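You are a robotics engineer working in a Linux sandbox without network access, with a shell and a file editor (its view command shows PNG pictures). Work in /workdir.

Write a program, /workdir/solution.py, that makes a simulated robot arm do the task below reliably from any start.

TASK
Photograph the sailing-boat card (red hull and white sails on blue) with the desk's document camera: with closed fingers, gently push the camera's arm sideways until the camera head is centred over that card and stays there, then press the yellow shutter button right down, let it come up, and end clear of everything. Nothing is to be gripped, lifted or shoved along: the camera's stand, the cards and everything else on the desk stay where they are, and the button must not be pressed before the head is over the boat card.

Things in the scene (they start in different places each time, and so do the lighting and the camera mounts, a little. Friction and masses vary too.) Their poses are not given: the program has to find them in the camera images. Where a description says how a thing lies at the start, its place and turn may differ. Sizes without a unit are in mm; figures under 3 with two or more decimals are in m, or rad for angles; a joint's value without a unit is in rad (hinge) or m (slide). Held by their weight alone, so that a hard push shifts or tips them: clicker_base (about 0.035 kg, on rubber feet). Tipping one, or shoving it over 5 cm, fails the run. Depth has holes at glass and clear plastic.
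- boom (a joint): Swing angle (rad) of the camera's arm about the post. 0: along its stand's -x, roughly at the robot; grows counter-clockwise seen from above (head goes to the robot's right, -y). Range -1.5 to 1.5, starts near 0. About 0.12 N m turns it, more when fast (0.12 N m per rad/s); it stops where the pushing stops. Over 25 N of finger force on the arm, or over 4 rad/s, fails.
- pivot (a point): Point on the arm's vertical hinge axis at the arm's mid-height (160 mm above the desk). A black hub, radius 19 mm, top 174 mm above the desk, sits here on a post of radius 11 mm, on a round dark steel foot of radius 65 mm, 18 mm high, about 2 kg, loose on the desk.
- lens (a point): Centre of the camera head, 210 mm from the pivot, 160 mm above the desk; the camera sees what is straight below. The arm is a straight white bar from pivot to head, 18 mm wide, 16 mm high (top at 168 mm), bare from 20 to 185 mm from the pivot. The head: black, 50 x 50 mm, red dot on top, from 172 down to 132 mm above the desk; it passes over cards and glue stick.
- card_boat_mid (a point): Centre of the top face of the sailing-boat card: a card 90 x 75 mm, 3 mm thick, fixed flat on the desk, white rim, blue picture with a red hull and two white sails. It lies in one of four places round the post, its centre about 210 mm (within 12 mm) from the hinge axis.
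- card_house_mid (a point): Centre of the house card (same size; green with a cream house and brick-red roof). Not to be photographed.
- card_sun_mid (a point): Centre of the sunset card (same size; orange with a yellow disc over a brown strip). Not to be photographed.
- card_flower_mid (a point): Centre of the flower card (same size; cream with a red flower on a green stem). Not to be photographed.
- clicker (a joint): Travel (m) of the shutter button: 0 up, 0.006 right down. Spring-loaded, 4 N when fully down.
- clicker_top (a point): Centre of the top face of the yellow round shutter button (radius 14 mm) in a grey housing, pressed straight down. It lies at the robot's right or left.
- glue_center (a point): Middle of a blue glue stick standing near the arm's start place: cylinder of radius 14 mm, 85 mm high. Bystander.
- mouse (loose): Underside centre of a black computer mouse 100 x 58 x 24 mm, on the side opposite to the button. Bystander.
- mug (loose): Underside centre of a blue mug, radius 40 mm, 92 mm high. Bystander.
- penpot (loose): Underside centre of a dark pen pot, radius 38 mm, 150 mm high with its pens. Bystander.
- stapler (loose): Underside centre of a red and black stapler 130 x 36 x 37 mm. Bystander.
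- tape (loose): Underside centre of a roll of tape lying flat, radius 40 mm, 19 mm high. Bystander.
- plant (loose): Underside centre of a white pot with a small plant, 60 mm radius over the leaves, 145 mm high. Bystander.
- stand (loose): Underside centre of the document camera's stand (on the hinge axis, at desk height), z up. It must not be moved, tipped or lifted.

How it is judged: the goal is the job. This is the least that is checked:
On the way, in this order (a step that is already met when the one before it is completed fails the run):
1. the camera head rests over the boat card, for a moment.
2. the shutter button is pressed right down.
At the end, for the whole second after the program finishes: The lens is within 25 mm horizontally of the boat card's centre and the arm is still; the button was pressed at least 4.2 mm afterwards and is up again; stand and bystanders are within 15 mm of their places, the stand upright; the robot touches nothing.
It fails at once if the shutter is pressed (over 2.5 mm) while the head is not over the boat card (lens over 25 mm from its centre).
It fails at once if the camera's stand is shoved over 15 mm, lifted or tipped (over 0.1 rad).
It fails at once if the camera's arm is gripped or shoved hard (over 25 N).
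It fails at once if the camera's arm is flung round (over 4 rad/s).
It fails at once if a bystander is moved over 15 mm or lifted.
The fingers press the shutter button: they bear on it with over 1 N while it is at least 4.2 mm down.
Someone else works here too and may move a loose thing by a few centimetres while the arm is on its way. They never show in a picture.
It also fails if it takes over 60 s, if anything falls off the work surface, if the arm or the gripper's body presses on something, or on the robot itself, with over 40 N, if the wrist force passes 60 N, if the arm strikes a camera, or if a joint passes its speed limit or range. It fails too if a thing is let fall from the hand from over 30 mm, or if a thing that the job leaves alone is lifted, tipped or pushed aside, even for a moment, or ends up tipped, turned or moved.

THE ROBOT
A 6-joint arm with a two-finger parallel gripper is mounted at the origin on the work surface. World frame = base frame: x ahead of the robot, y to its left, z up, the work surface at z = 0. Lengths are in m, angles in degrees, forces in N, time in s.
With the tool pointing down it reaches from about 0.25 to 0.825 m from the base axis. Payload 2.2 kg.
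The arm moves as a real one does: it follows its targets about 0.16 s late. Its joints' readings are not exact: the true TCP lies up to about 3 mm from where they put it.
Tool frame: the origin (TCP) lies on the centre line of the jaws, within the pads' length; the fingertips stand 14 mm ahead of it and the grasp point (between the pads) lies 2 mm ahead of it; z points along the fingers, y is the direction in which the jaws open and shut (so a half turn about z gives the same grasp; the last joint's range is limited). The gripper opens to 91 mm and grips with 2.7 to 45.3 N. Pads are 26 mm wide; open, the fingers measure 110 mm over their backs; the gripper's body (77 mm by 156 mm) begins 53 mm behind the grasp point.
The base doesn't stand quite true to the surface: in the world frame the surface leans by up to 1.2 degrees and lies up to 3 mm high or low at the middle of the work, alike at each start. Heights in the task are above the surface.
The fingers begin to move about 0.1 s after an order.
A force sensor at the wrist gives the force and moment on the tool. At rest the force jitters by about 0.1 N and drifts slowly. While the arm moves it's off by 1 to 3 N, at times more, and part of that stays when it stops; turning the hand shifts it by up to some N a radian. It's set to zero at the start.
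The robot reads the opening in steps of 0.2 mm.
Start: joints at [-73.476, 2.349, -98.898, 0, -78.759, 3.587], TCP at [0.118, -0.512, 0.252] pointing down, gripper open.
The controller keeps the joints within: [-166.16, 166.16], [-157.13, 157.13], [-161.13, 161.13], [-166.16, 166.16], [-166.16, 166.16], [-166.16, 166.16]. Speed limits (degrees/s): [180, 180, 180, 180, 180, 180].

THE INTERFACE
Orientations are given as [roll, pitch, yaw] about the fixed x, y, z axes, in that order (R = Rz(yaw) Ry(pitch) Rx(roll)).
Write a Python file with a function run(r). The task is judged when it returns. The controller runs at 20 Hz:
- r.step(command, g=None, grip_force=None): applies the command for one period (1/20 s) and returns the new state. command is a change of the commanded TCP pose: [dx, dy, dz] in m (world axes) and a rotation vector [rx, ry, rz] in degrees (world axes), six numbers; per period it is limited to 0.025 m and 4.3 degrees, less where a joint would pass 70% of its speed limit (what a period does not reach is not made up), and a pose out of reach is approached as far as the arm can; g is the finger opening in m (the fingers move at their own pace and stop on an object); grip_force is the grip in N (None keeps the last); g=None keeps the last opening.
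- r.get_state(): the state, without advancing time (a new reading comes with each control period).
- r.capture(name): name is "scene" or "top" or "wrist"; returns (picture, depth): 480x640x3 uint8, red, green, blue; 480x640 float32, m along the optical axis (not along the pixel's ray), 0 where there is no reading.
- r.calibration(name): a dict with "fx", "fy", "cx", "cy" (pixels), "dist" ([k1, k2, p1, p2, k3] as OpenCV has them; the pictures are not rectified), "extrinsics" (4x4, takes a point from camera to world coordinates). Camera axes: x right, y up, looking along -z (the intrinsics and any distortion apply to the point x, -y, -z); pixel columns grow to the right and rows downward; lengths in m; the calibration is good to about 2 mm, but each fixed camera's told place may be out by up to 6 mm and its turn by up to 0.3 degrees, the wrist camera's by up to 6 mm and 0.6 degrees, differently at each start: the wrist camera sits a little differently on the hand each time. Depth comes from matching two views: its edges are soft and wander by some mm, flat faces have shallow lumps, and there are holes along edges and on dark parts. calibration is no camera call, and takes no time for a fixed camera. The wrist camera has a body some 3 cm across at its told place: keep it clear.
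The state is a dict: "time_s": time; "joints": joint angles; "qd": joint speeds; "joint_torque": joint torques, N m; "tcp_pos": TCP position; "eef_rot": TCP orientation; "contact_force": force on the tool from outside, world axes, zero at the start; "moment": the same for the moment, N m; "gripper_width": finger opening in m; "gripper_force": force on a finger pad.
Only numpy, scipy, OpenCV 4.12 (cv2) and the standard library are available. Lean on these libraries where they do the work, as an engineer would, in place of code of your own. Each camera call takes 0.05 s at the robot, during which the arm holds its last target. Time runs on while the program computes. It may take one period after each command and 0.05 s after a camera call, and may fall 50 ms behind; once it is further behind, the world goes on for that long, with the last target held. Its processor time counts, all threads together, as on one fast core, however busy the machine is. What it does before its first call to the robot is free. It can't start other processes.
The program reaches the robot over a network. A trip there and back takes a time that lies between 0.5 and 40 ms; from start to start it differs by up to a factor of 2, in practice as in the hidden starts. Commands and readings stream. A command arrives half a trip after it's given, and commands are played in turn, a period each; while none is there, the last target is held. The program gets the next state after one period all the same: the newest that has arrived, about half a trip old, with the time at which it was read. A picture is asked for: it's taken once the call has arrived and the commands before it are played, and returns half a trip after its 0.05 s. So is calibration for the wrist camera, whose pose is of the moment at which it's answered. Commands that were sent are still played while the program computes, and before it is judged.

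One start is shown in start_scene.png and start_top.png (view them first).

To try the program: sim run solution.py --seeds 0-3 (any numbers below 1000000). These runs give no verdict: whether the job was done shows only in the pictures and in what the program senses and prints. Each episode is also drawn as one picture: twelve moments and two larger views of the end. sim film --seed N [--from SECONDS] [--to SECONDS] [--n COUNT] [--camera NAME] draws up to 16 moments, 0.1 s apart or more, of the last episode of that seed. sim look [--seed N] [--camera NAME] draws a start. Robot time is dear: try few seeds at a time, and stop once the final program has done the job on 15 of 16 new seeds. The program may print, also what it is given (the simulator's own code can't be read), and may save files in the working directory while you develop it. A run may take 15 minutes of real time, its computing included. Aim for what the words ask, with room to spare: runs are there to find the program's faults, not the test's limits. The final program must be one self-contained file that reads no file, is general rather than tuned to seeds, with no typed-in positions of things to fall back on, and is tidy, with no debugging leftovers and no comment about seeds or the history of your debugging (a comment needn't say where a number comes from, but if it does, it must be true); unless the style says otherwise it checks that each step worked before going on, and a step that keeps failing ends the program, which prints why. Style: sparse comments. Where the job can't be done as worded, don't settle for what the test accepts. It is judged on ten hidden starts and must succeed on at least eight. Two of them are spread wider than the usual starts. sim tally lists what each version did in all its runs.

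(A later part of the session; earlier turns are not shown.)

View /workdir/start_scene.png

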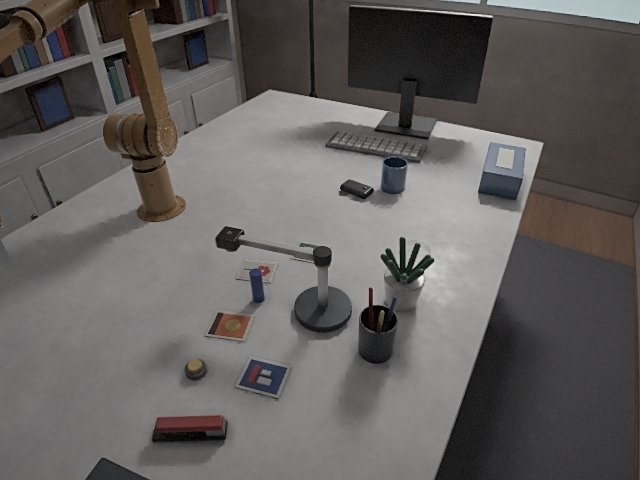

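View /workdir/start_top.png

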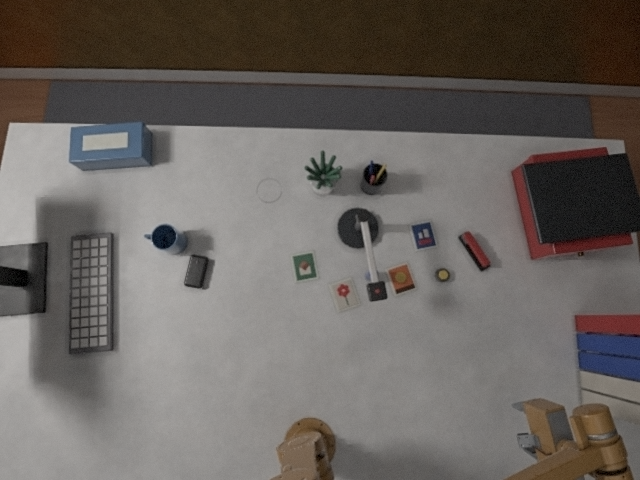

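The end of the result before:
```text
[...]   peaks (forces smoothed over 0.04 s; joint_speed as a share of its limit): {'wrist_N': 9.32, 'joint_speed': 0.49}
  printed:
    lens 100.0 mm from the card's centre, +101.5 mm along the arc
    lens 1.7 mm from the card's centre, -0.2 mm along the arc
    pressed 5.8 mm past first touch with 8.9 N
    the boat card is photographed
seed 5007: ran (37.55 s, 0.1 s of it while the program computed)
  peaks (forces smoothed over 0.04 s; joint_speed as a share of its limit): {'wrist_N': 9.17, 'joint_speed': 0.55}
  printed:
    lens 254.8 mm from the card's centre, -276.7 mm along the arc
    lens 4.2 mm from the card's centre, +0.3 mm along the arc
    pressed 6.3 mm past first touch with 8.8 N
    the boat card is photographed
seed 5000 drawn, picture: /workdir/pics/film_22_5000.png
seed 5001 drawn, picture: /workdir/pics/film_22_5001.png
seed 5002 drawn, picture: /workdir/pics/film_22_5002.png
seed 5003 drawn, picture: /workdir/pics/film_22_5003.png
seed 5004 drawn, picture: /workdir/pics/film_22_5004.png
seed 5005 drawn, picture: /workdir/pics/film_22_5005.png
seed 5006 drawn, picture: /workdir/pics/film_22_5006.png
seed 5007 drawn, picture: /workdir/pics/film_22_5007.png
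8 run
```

```bash
cd /workdir; cat > ends.py <<'E'
import cv2,numpy as np,sys,glob,subprocess
T=[]
for s in range(int(sys.argv[1]),int(sys.argv[2])+1):
    subprocess.run(['sim','look','--seed',str(s),'--camera','top'],capture_output=True)
    a=cv2.imread(f'pics/look_{s}.png');f=cv2.imread(glob.glob(f'pics/film_*_{s}.png')[0]);b=cv2.resize(f[675:,600:],(640,480),interpolation=cv2.INTER_CUBIC)
    g=lambda m:cv2.GaussianBlur(m,(0,0),.8)
    d=np.clip(cv2.absdiff(g(a),g(b)).astype(int)*4,0,255).astype('u1')
    t=np.hstack([b[120:350,80:560],d[120:350,80:560]]);cv2.putText(t,str(s),(5,220),0,.7,(0,255,255),2);T.append(t)
cv2.imwrite('a.png',np.vstack([np.hstack(T[i:i+2]) for i in range(0,len(T),2)]))
E
python3 ends.py 5000 5007
```

View /workdir/a.png

```text
[ WARN:0@0.921] global loadsave.cpp:275 findDecoder imread_('pics/look_5000.png'): can't open/read file: check file path/integrity
Traceback (most recent call last):
  File "/workdir/ends.py", line 7, in <module>
    d=np.clip(cv2.absdiff(g(a),g(b)).astype(int)*4,0,255).astype('u1')
                          ~^^^
  File "/workdir/ends.py", line 6, in <lambda>
    g=lambda m:cv2.GaussianBlur(m,(0,0),.8)
               ~~~~~~~~~~~~~~~~^^^^^^^^^^^^
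cv2.error: OpenCV(4.12.0) /io/opencv/modules/imgproc/src/smooth.dispatch.cpp:618: error: (-215:Assertion failed) !_src.empty() in function 'GaussianBlur'
```

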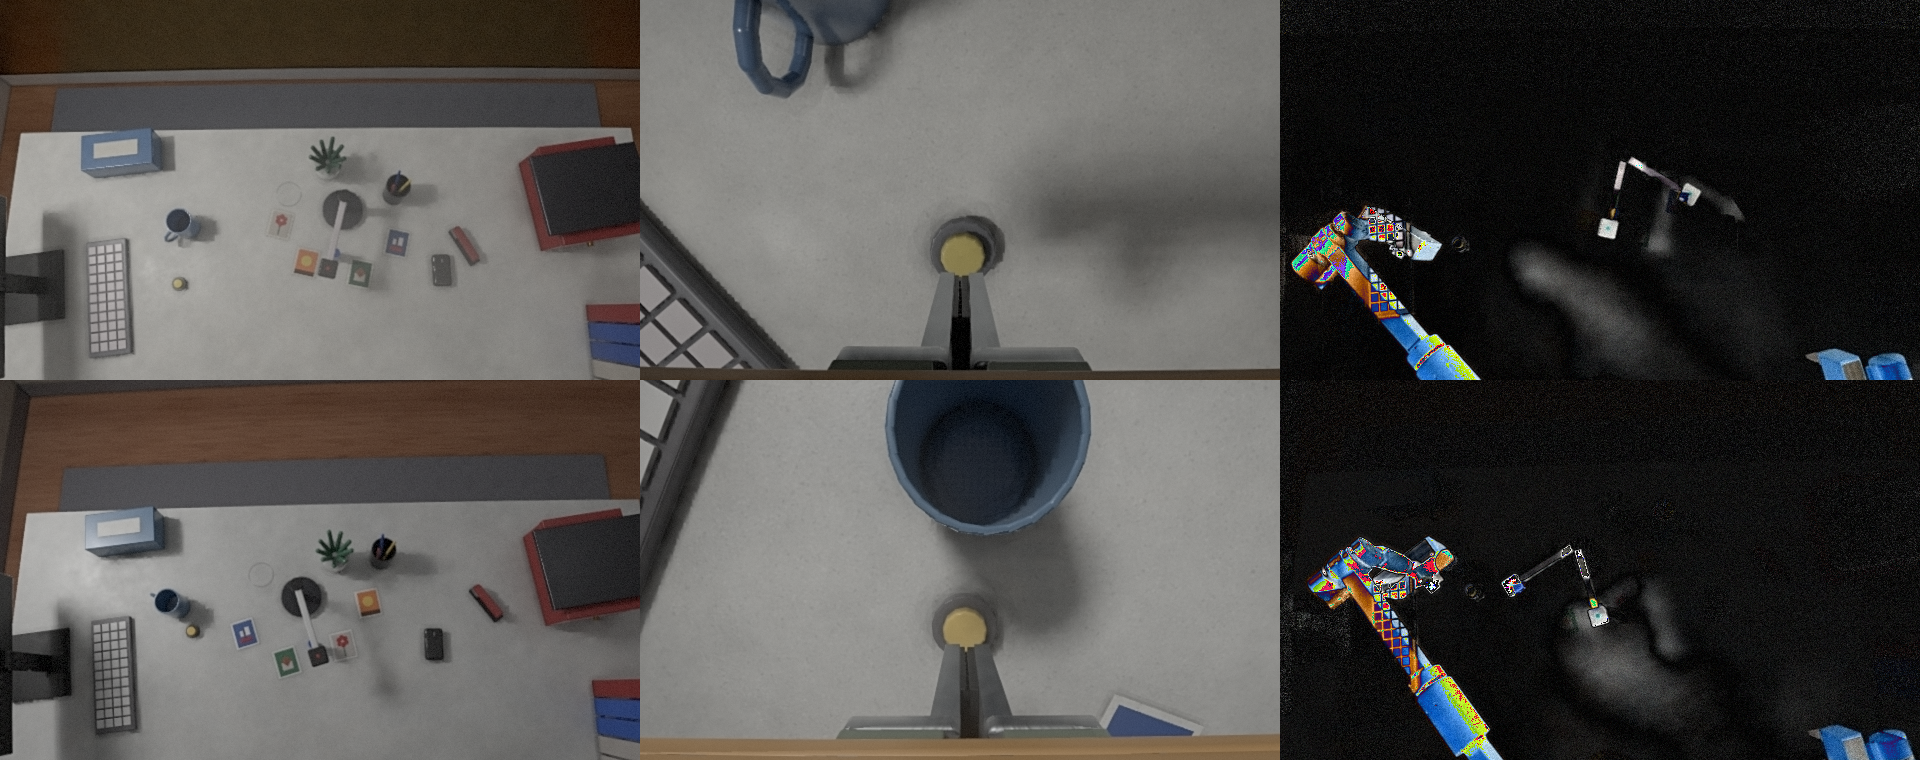

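```bash
cd /workdir; sed -i "s/    subprocess.run(\(.*\),capture_output=True)/    p=subprocess.run(\1,capture_output=True,text=True).stdout.split()[-1]/; s/cv2.imread(f'pics\/look_{s}.png')/cv2.imread(p)/" ends.py; python3 ends.py 5000 5007
```

View /workdir/a.png

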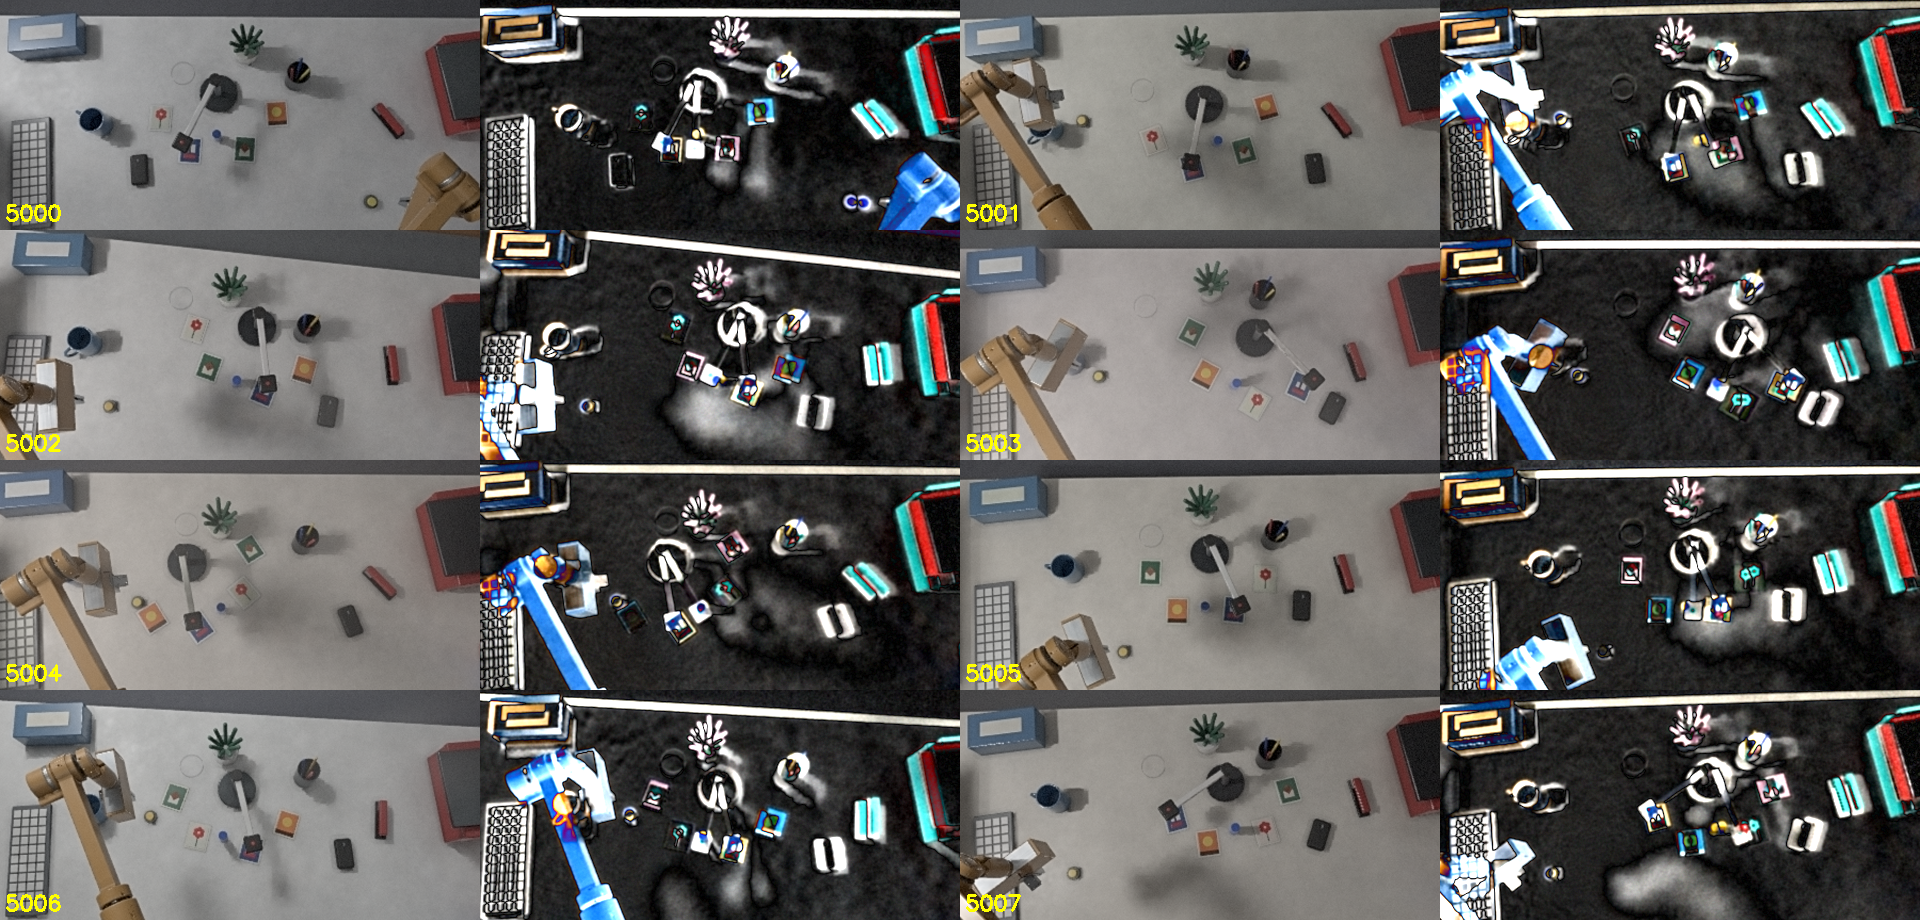

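```bash
cd /workdir; sim run solution.py --seeds 5008-5015 | grep -v drawn; python3 - <<'E'
s=open('ends.py').read()
s=s.replace("    g=lambda","""    sf=cv2.SIFT_create(contrastThreshold=.015);(k1,d1),(k2,d2)=[sf.detectAndCompute(m,None) for m in(a,b)]
    M=[m for m,n in cv2.BFMatcher().knnMatch(d2,d1,k=2) if m.distance<.7*n.distance]
    H,_=cv2.findHomography(np.float32([k2[m.queryIdx].pt for m in M]),np.float32([k1[m.trainIdx].pt for m in M]),cv2.RANSAC,.8)
    b=cv2.warpPerspective(b,H,(640,480),flags=cv2.INTER_CUBIC)
    g=lambda""").replace("*4,0","*3,0")
open('ends.py','w').write(s)
E
python3 ends.py 5000 5015
```

View /workdir/a.png

```text
seed 5008: ran (37.77 s, 0.12 s of it while the program computed)
  peaks (forces smoothed over 0.04 s; joint_speed as a share of its limit): {'wrist_N': 9.51, 'joint_speed': 0.55}
  printed:
    lens 265.8 mm from the card's centre, +288.9 mm along the arc
    lens 0.6 mm from the card's centre, -0.6 mm along the arc
    pressed 6.1 mm past first touch with 9.1 N
    the boat card is photographed
seed 5009: ran (29.73 s, 0.12 s of it while the program computed)
  peaks (forces smoothed over 0.04 s; joint_speed as a share of its limit): {'wrist_N': 10.43, 'joint_speed': 0.49}
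  printed:
    lens 122.3 mm from the card's centre, -125.5 mm along the arc
    lens 4.6 mm from the card's centre, +1.5 mm along the arc
    pressed 5.9 mm past first touch with 10.1 N
    the boat card is photographed
seed 5010: ran (37.13 s, 0.12 s of it while the program computed)
  peaks (forces smoothed over 0.04 s; joint_speed as a share of its limit): {'wrist_N': 10.44, 'joint_speed': 0.49}
  printed:
    lens 241.8 mm from the card's centre, -258.1 mm along the arc
    lens 1.4 mm from the card's centre, -0.2 mm along the arc
    pressed 5.9 mm past first touch with 9.9 N
    the boat card is photographed
seed 5011: ran (36.74 s, 0.12 s of it while the program computed)
  peaks (forces smoothed over 0.04 s; joint_speed as a share of its limit): {'wrist_N': 9.58, 'joint_speed': 0.55}
  printed:
    lens 243.4 mm from the card's centre, -264.8 mm along the arc
    lens 6.9 mm from the card's centre, +0.7 mm along the arc
    pressed 5.9 mm past first touch with 8.9 N
    the boat card is photographed
seed 5012: ran (35.86 s, 0.05 s of it while the program computed)
  peaks (forces smoothed over 0.04 s; joint_speed as a share of its limit): {'wrist_N': 9.68, 'joint_speed': 0.53}
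  printed:
    lens 227.6 mm from the card's centre, -241.1 mm along the arc
    lens 0.1 mm from the card's centre, +0.0 mm along the arc
    pressed 6.2 mm past first touch with 8.9 N
    the boat card is photographed
seed 5013: ran (37.28 s, 0.1 s of it while the program computed)
  peaks (forces smoothed over 0.04 s; joint_speed as a share of its limit): {'wrist_N': 10.2, 'joint_speed': 0.53}
  printed:
    lens 247.3 mm from the card's centre, -267.6 mm along the arc
    lens 4.7 mm from the card's centre, -0.7 mm along the arc
    pressed 6.0 mm past first touch with 9.7 N
    the boat card is photographed
seed 5014: ran (35.94 s, 0.1 s of it while the program computed)
  peaks (forces smoothed over 0.04 s; joint_speed as a share of its limit): {'wrist_N': 8.76, 'joint_speed': 0.54}
  printed:
    lens 237.0 mm from the card's centre, +249.6 mm along the arc
    lens 6.4 mm from the card's centre, -1.1 mm along the arc
    pressed 5.8 mm past first touch with 8.4 N
    the boat card is photographed
seed 5015: ran (36.45 s, 0.11 s of it while the program computed)
  peaks (forces smoothed over 0.04 s; joint_speed as a share of its limit): {'wrist_N': 9.54, 'joint_speed': 0.54}
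  printed:
    lens 238.1 mm from the card's centre, -249.6 mm along the arc
    lens 5.1 mm from the card's centre, +0.4 mm along the arc
    pressed 6.1 mm past first touch with 8.7 N
    the boat card is photographed
8 run
```

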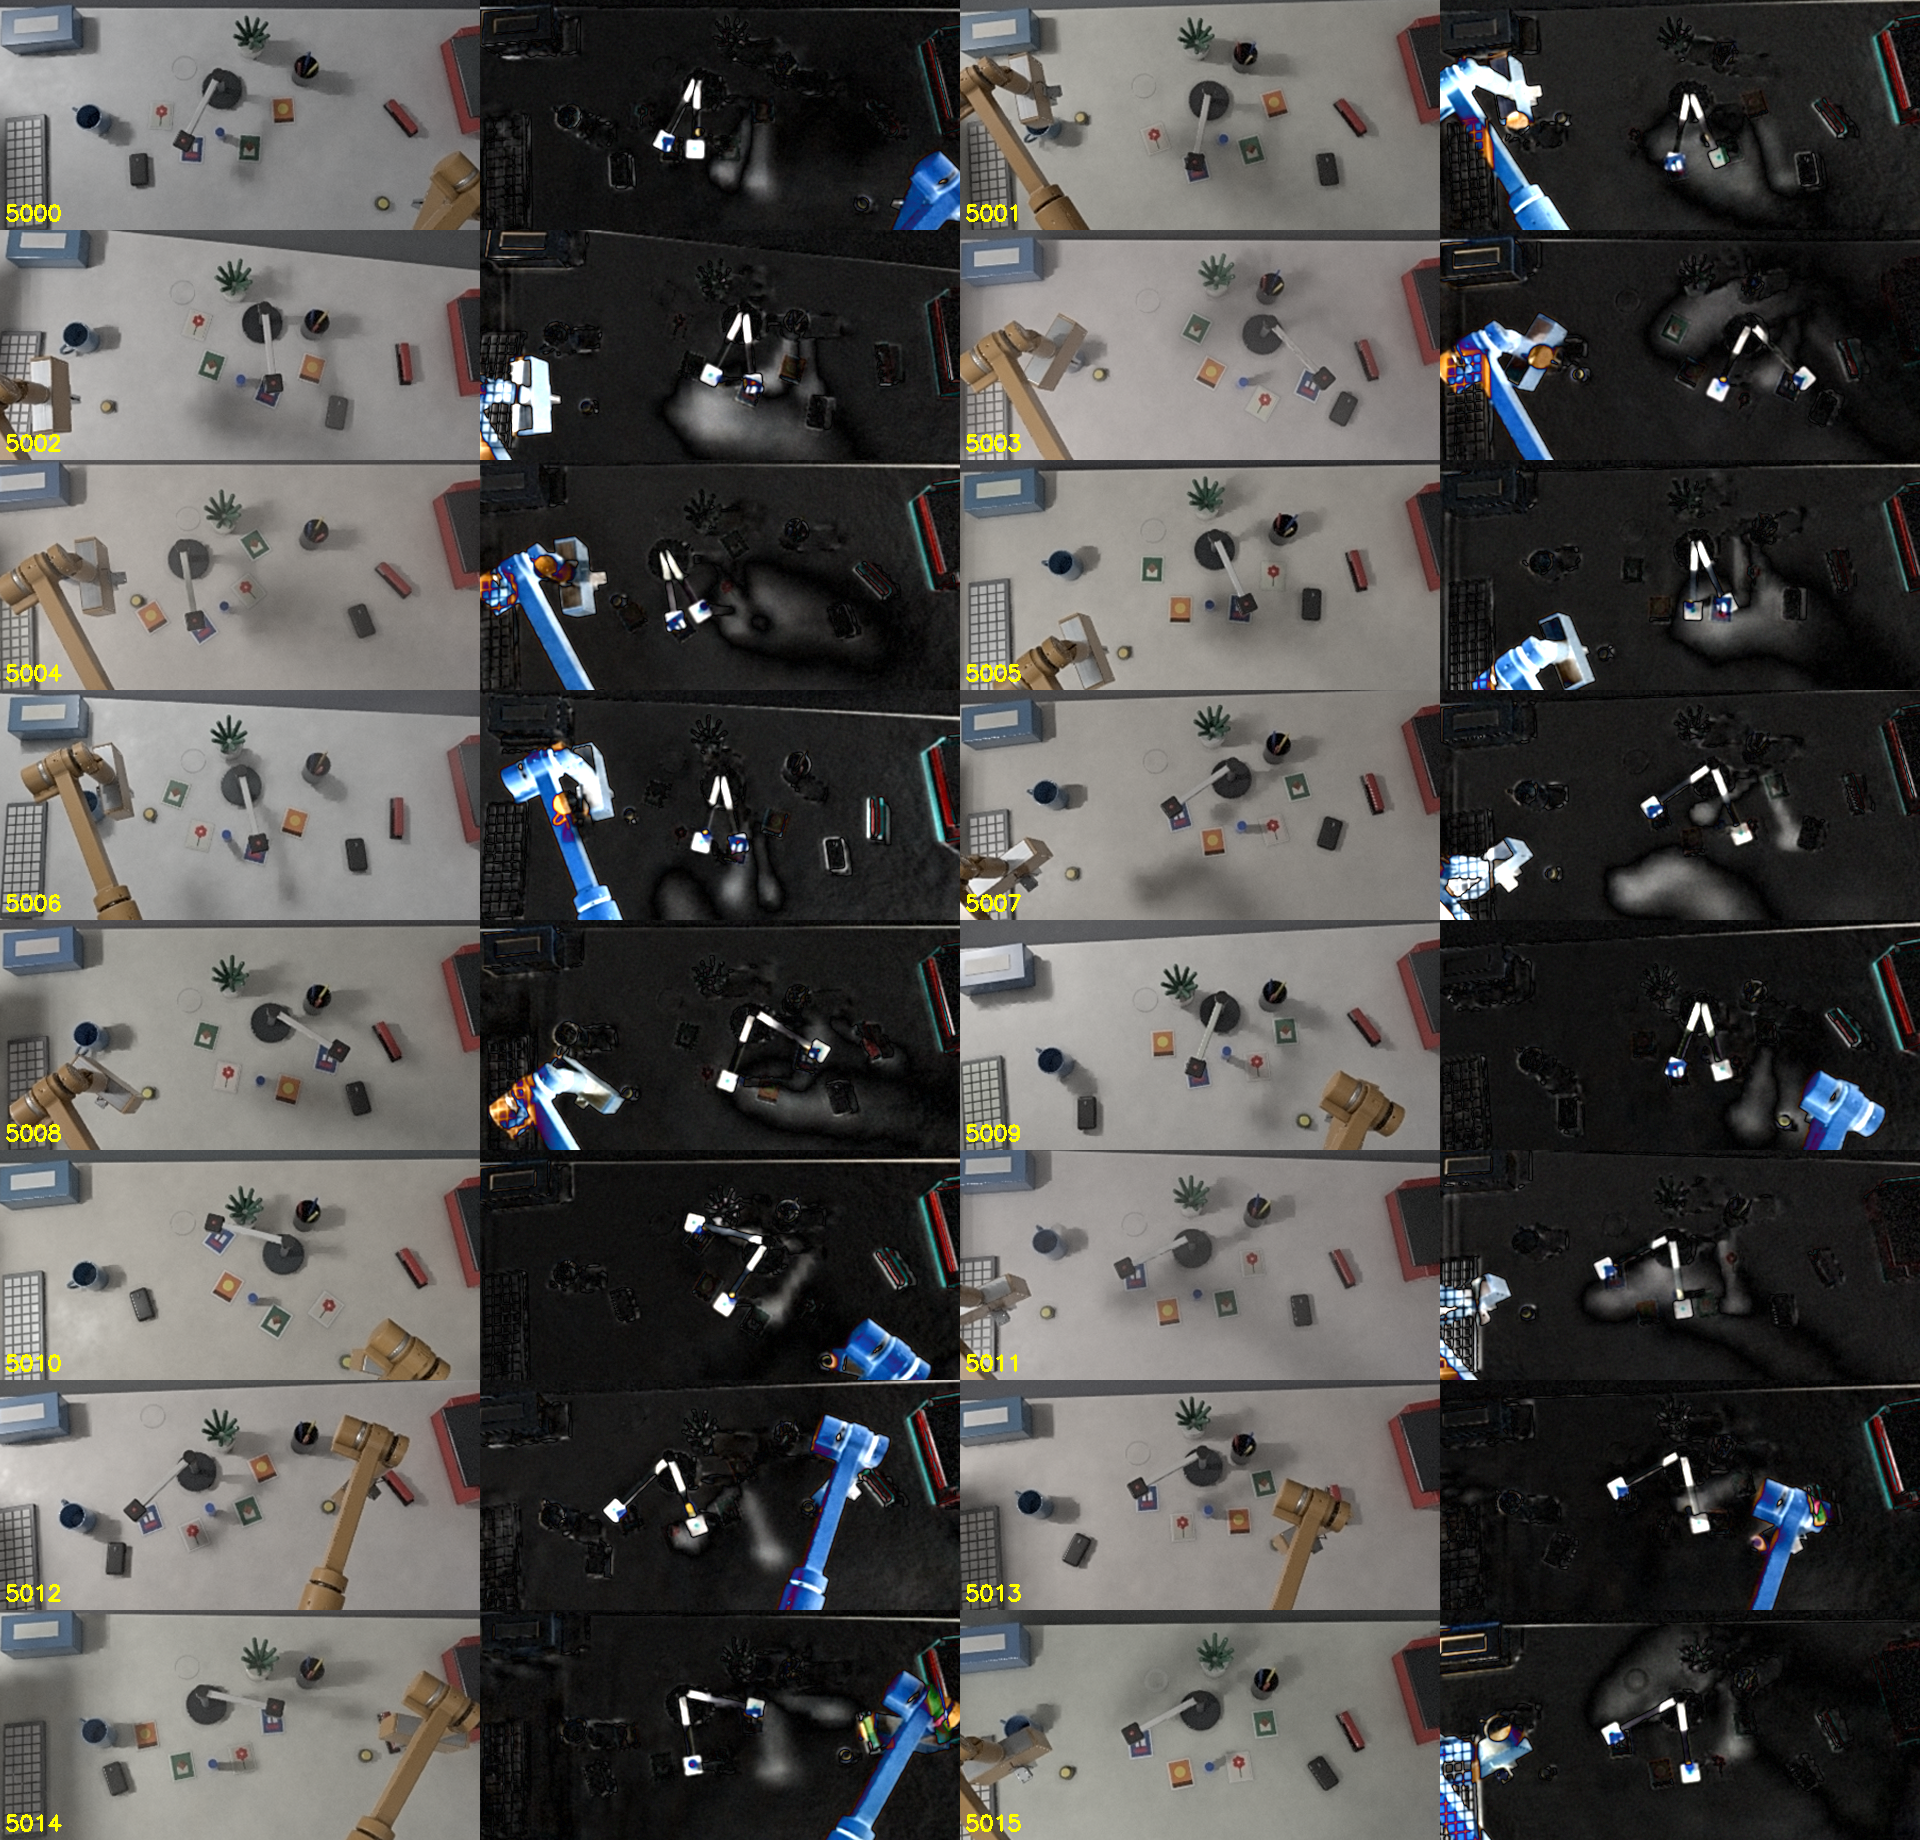

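```bash
cd /workdir; p=$(sim film --seed 5010 --from 17 --to 24 --n 6 --camera wrist | awk '{print $NF}' | tail -1); cp $p b.png; p=$(sim film --seed 5010 --from 0 --to 36 --n 6 --camera scene | awk '{print $NF}' | tail -1); cp $p a.png; sim tally; md5sum solution.py; grep -n "#" solution.py
```

View /workdir/b.png

View /workdir/a.png

```text
version 1, grab.py: 1 runs, on seeds 0; peak wrist force 0 N, highest fall 0 mm, largest shift of a thing to be left alone 0 mm
version 2, grab2.py: 1 runs, on seeds 0; peak wrist force 2 N, highest fall 0 mm, largest shift of a thing to be left alone 0 mm
version 3, dev.py: 1 runs, on seeds 16; peak wrist force 2 N, highest fall 0 mm, largest shift of a thing to be left alone 0 mm
version 4, dev.py: 1 runs, on seeds 9; peak wrist force 9 N, highest fall 0 mm, largest shift of a thing to be left alone 0 mm
version 5, dev.py: 4 runs, on seeds 6,13,15,27; peak wrist force 9 N, highest fall 0 mm, largest shift of a thing to be left alone 0 mm
version 6, dev.py: 1 runs, on seeds 7; peak wrist force 9 N, highest fall 0 mm, largest shift of a thing to be left alone 1 mm
version 7, dev.py: 3 runs, on seeds 71,91,97; peak wrist force 9 N, highest fall 0 mm, largest shift of a thing to be left alone 4 mm
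version 8, dev.py: 2 runs, on seeds 71,91; peak wrist force 9 N, highest fall 0 mm, largest shift of a thing to be left alone 0 mm
version 9, solution.py as it stands: 16 runs, on seeds 5000-5015; peak wrist force 10 N, highest fall 0 mm, largest shift of a thing to be left alone 0 mm
63e237a61d0c7bfb6599f3ff6fd8e09b  solution.py
10:# Heights are above the desk.
25:# Gripper body and wrist camera in the tool frame: centre x, half x, half y, underside above the fingertips.
31:SWING_RATE = 0.10  # rad/s; the hinge's drag grows with speed and would twist the stand on the desk
486:        # A retry turns the hand, so that the camera sees the button from another side.
506:        if boom.lens[0] > boom.pivot[0]:  # the head starts on the robot's side, so that was the hub
```

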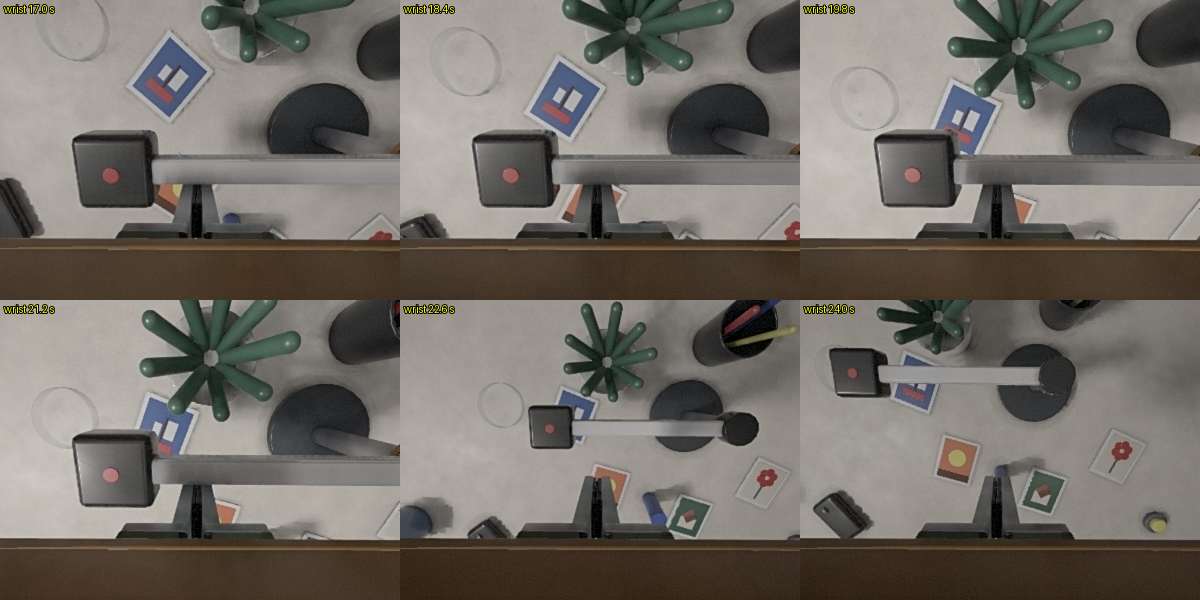

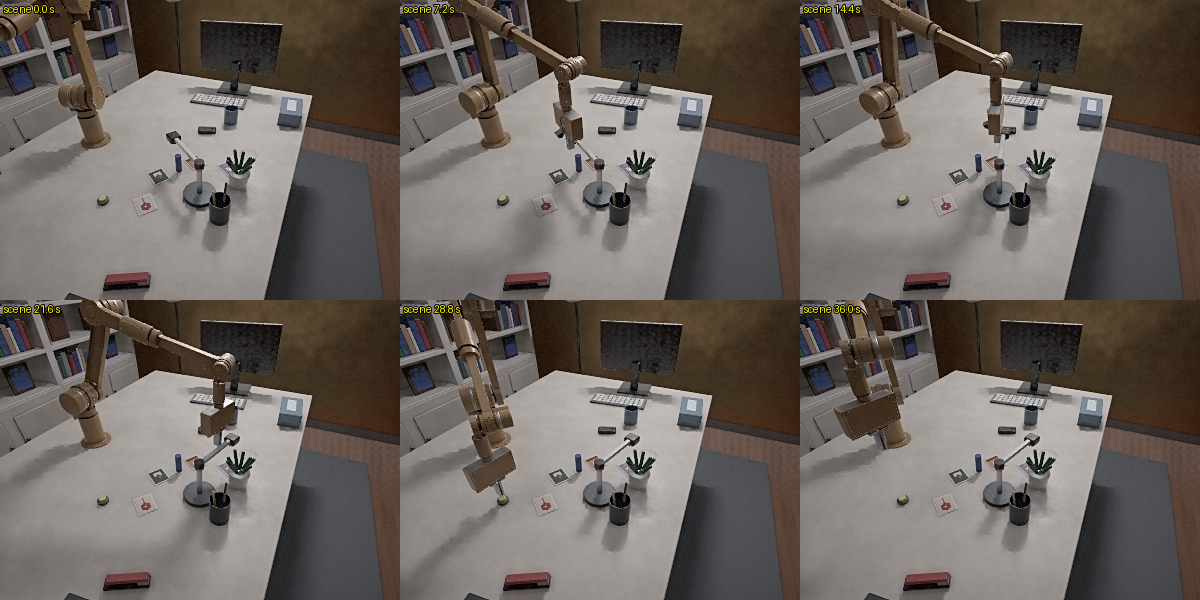

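```bash
cd /workdir; rm -rf d __pycache__ a.png b.png an.py an2.py chk.py chk2.py dbg.py dev.py ed.py ends.py grab.py grab2.py inj.txt pl.py show.py t?.py wrap.txt; ls; md5sum solution.py
```

```text
pics
solution.py
start_scene.png
start_top.png
63e237a61d0c7bfb6599f3ff6fd8e09b  solution.py
```

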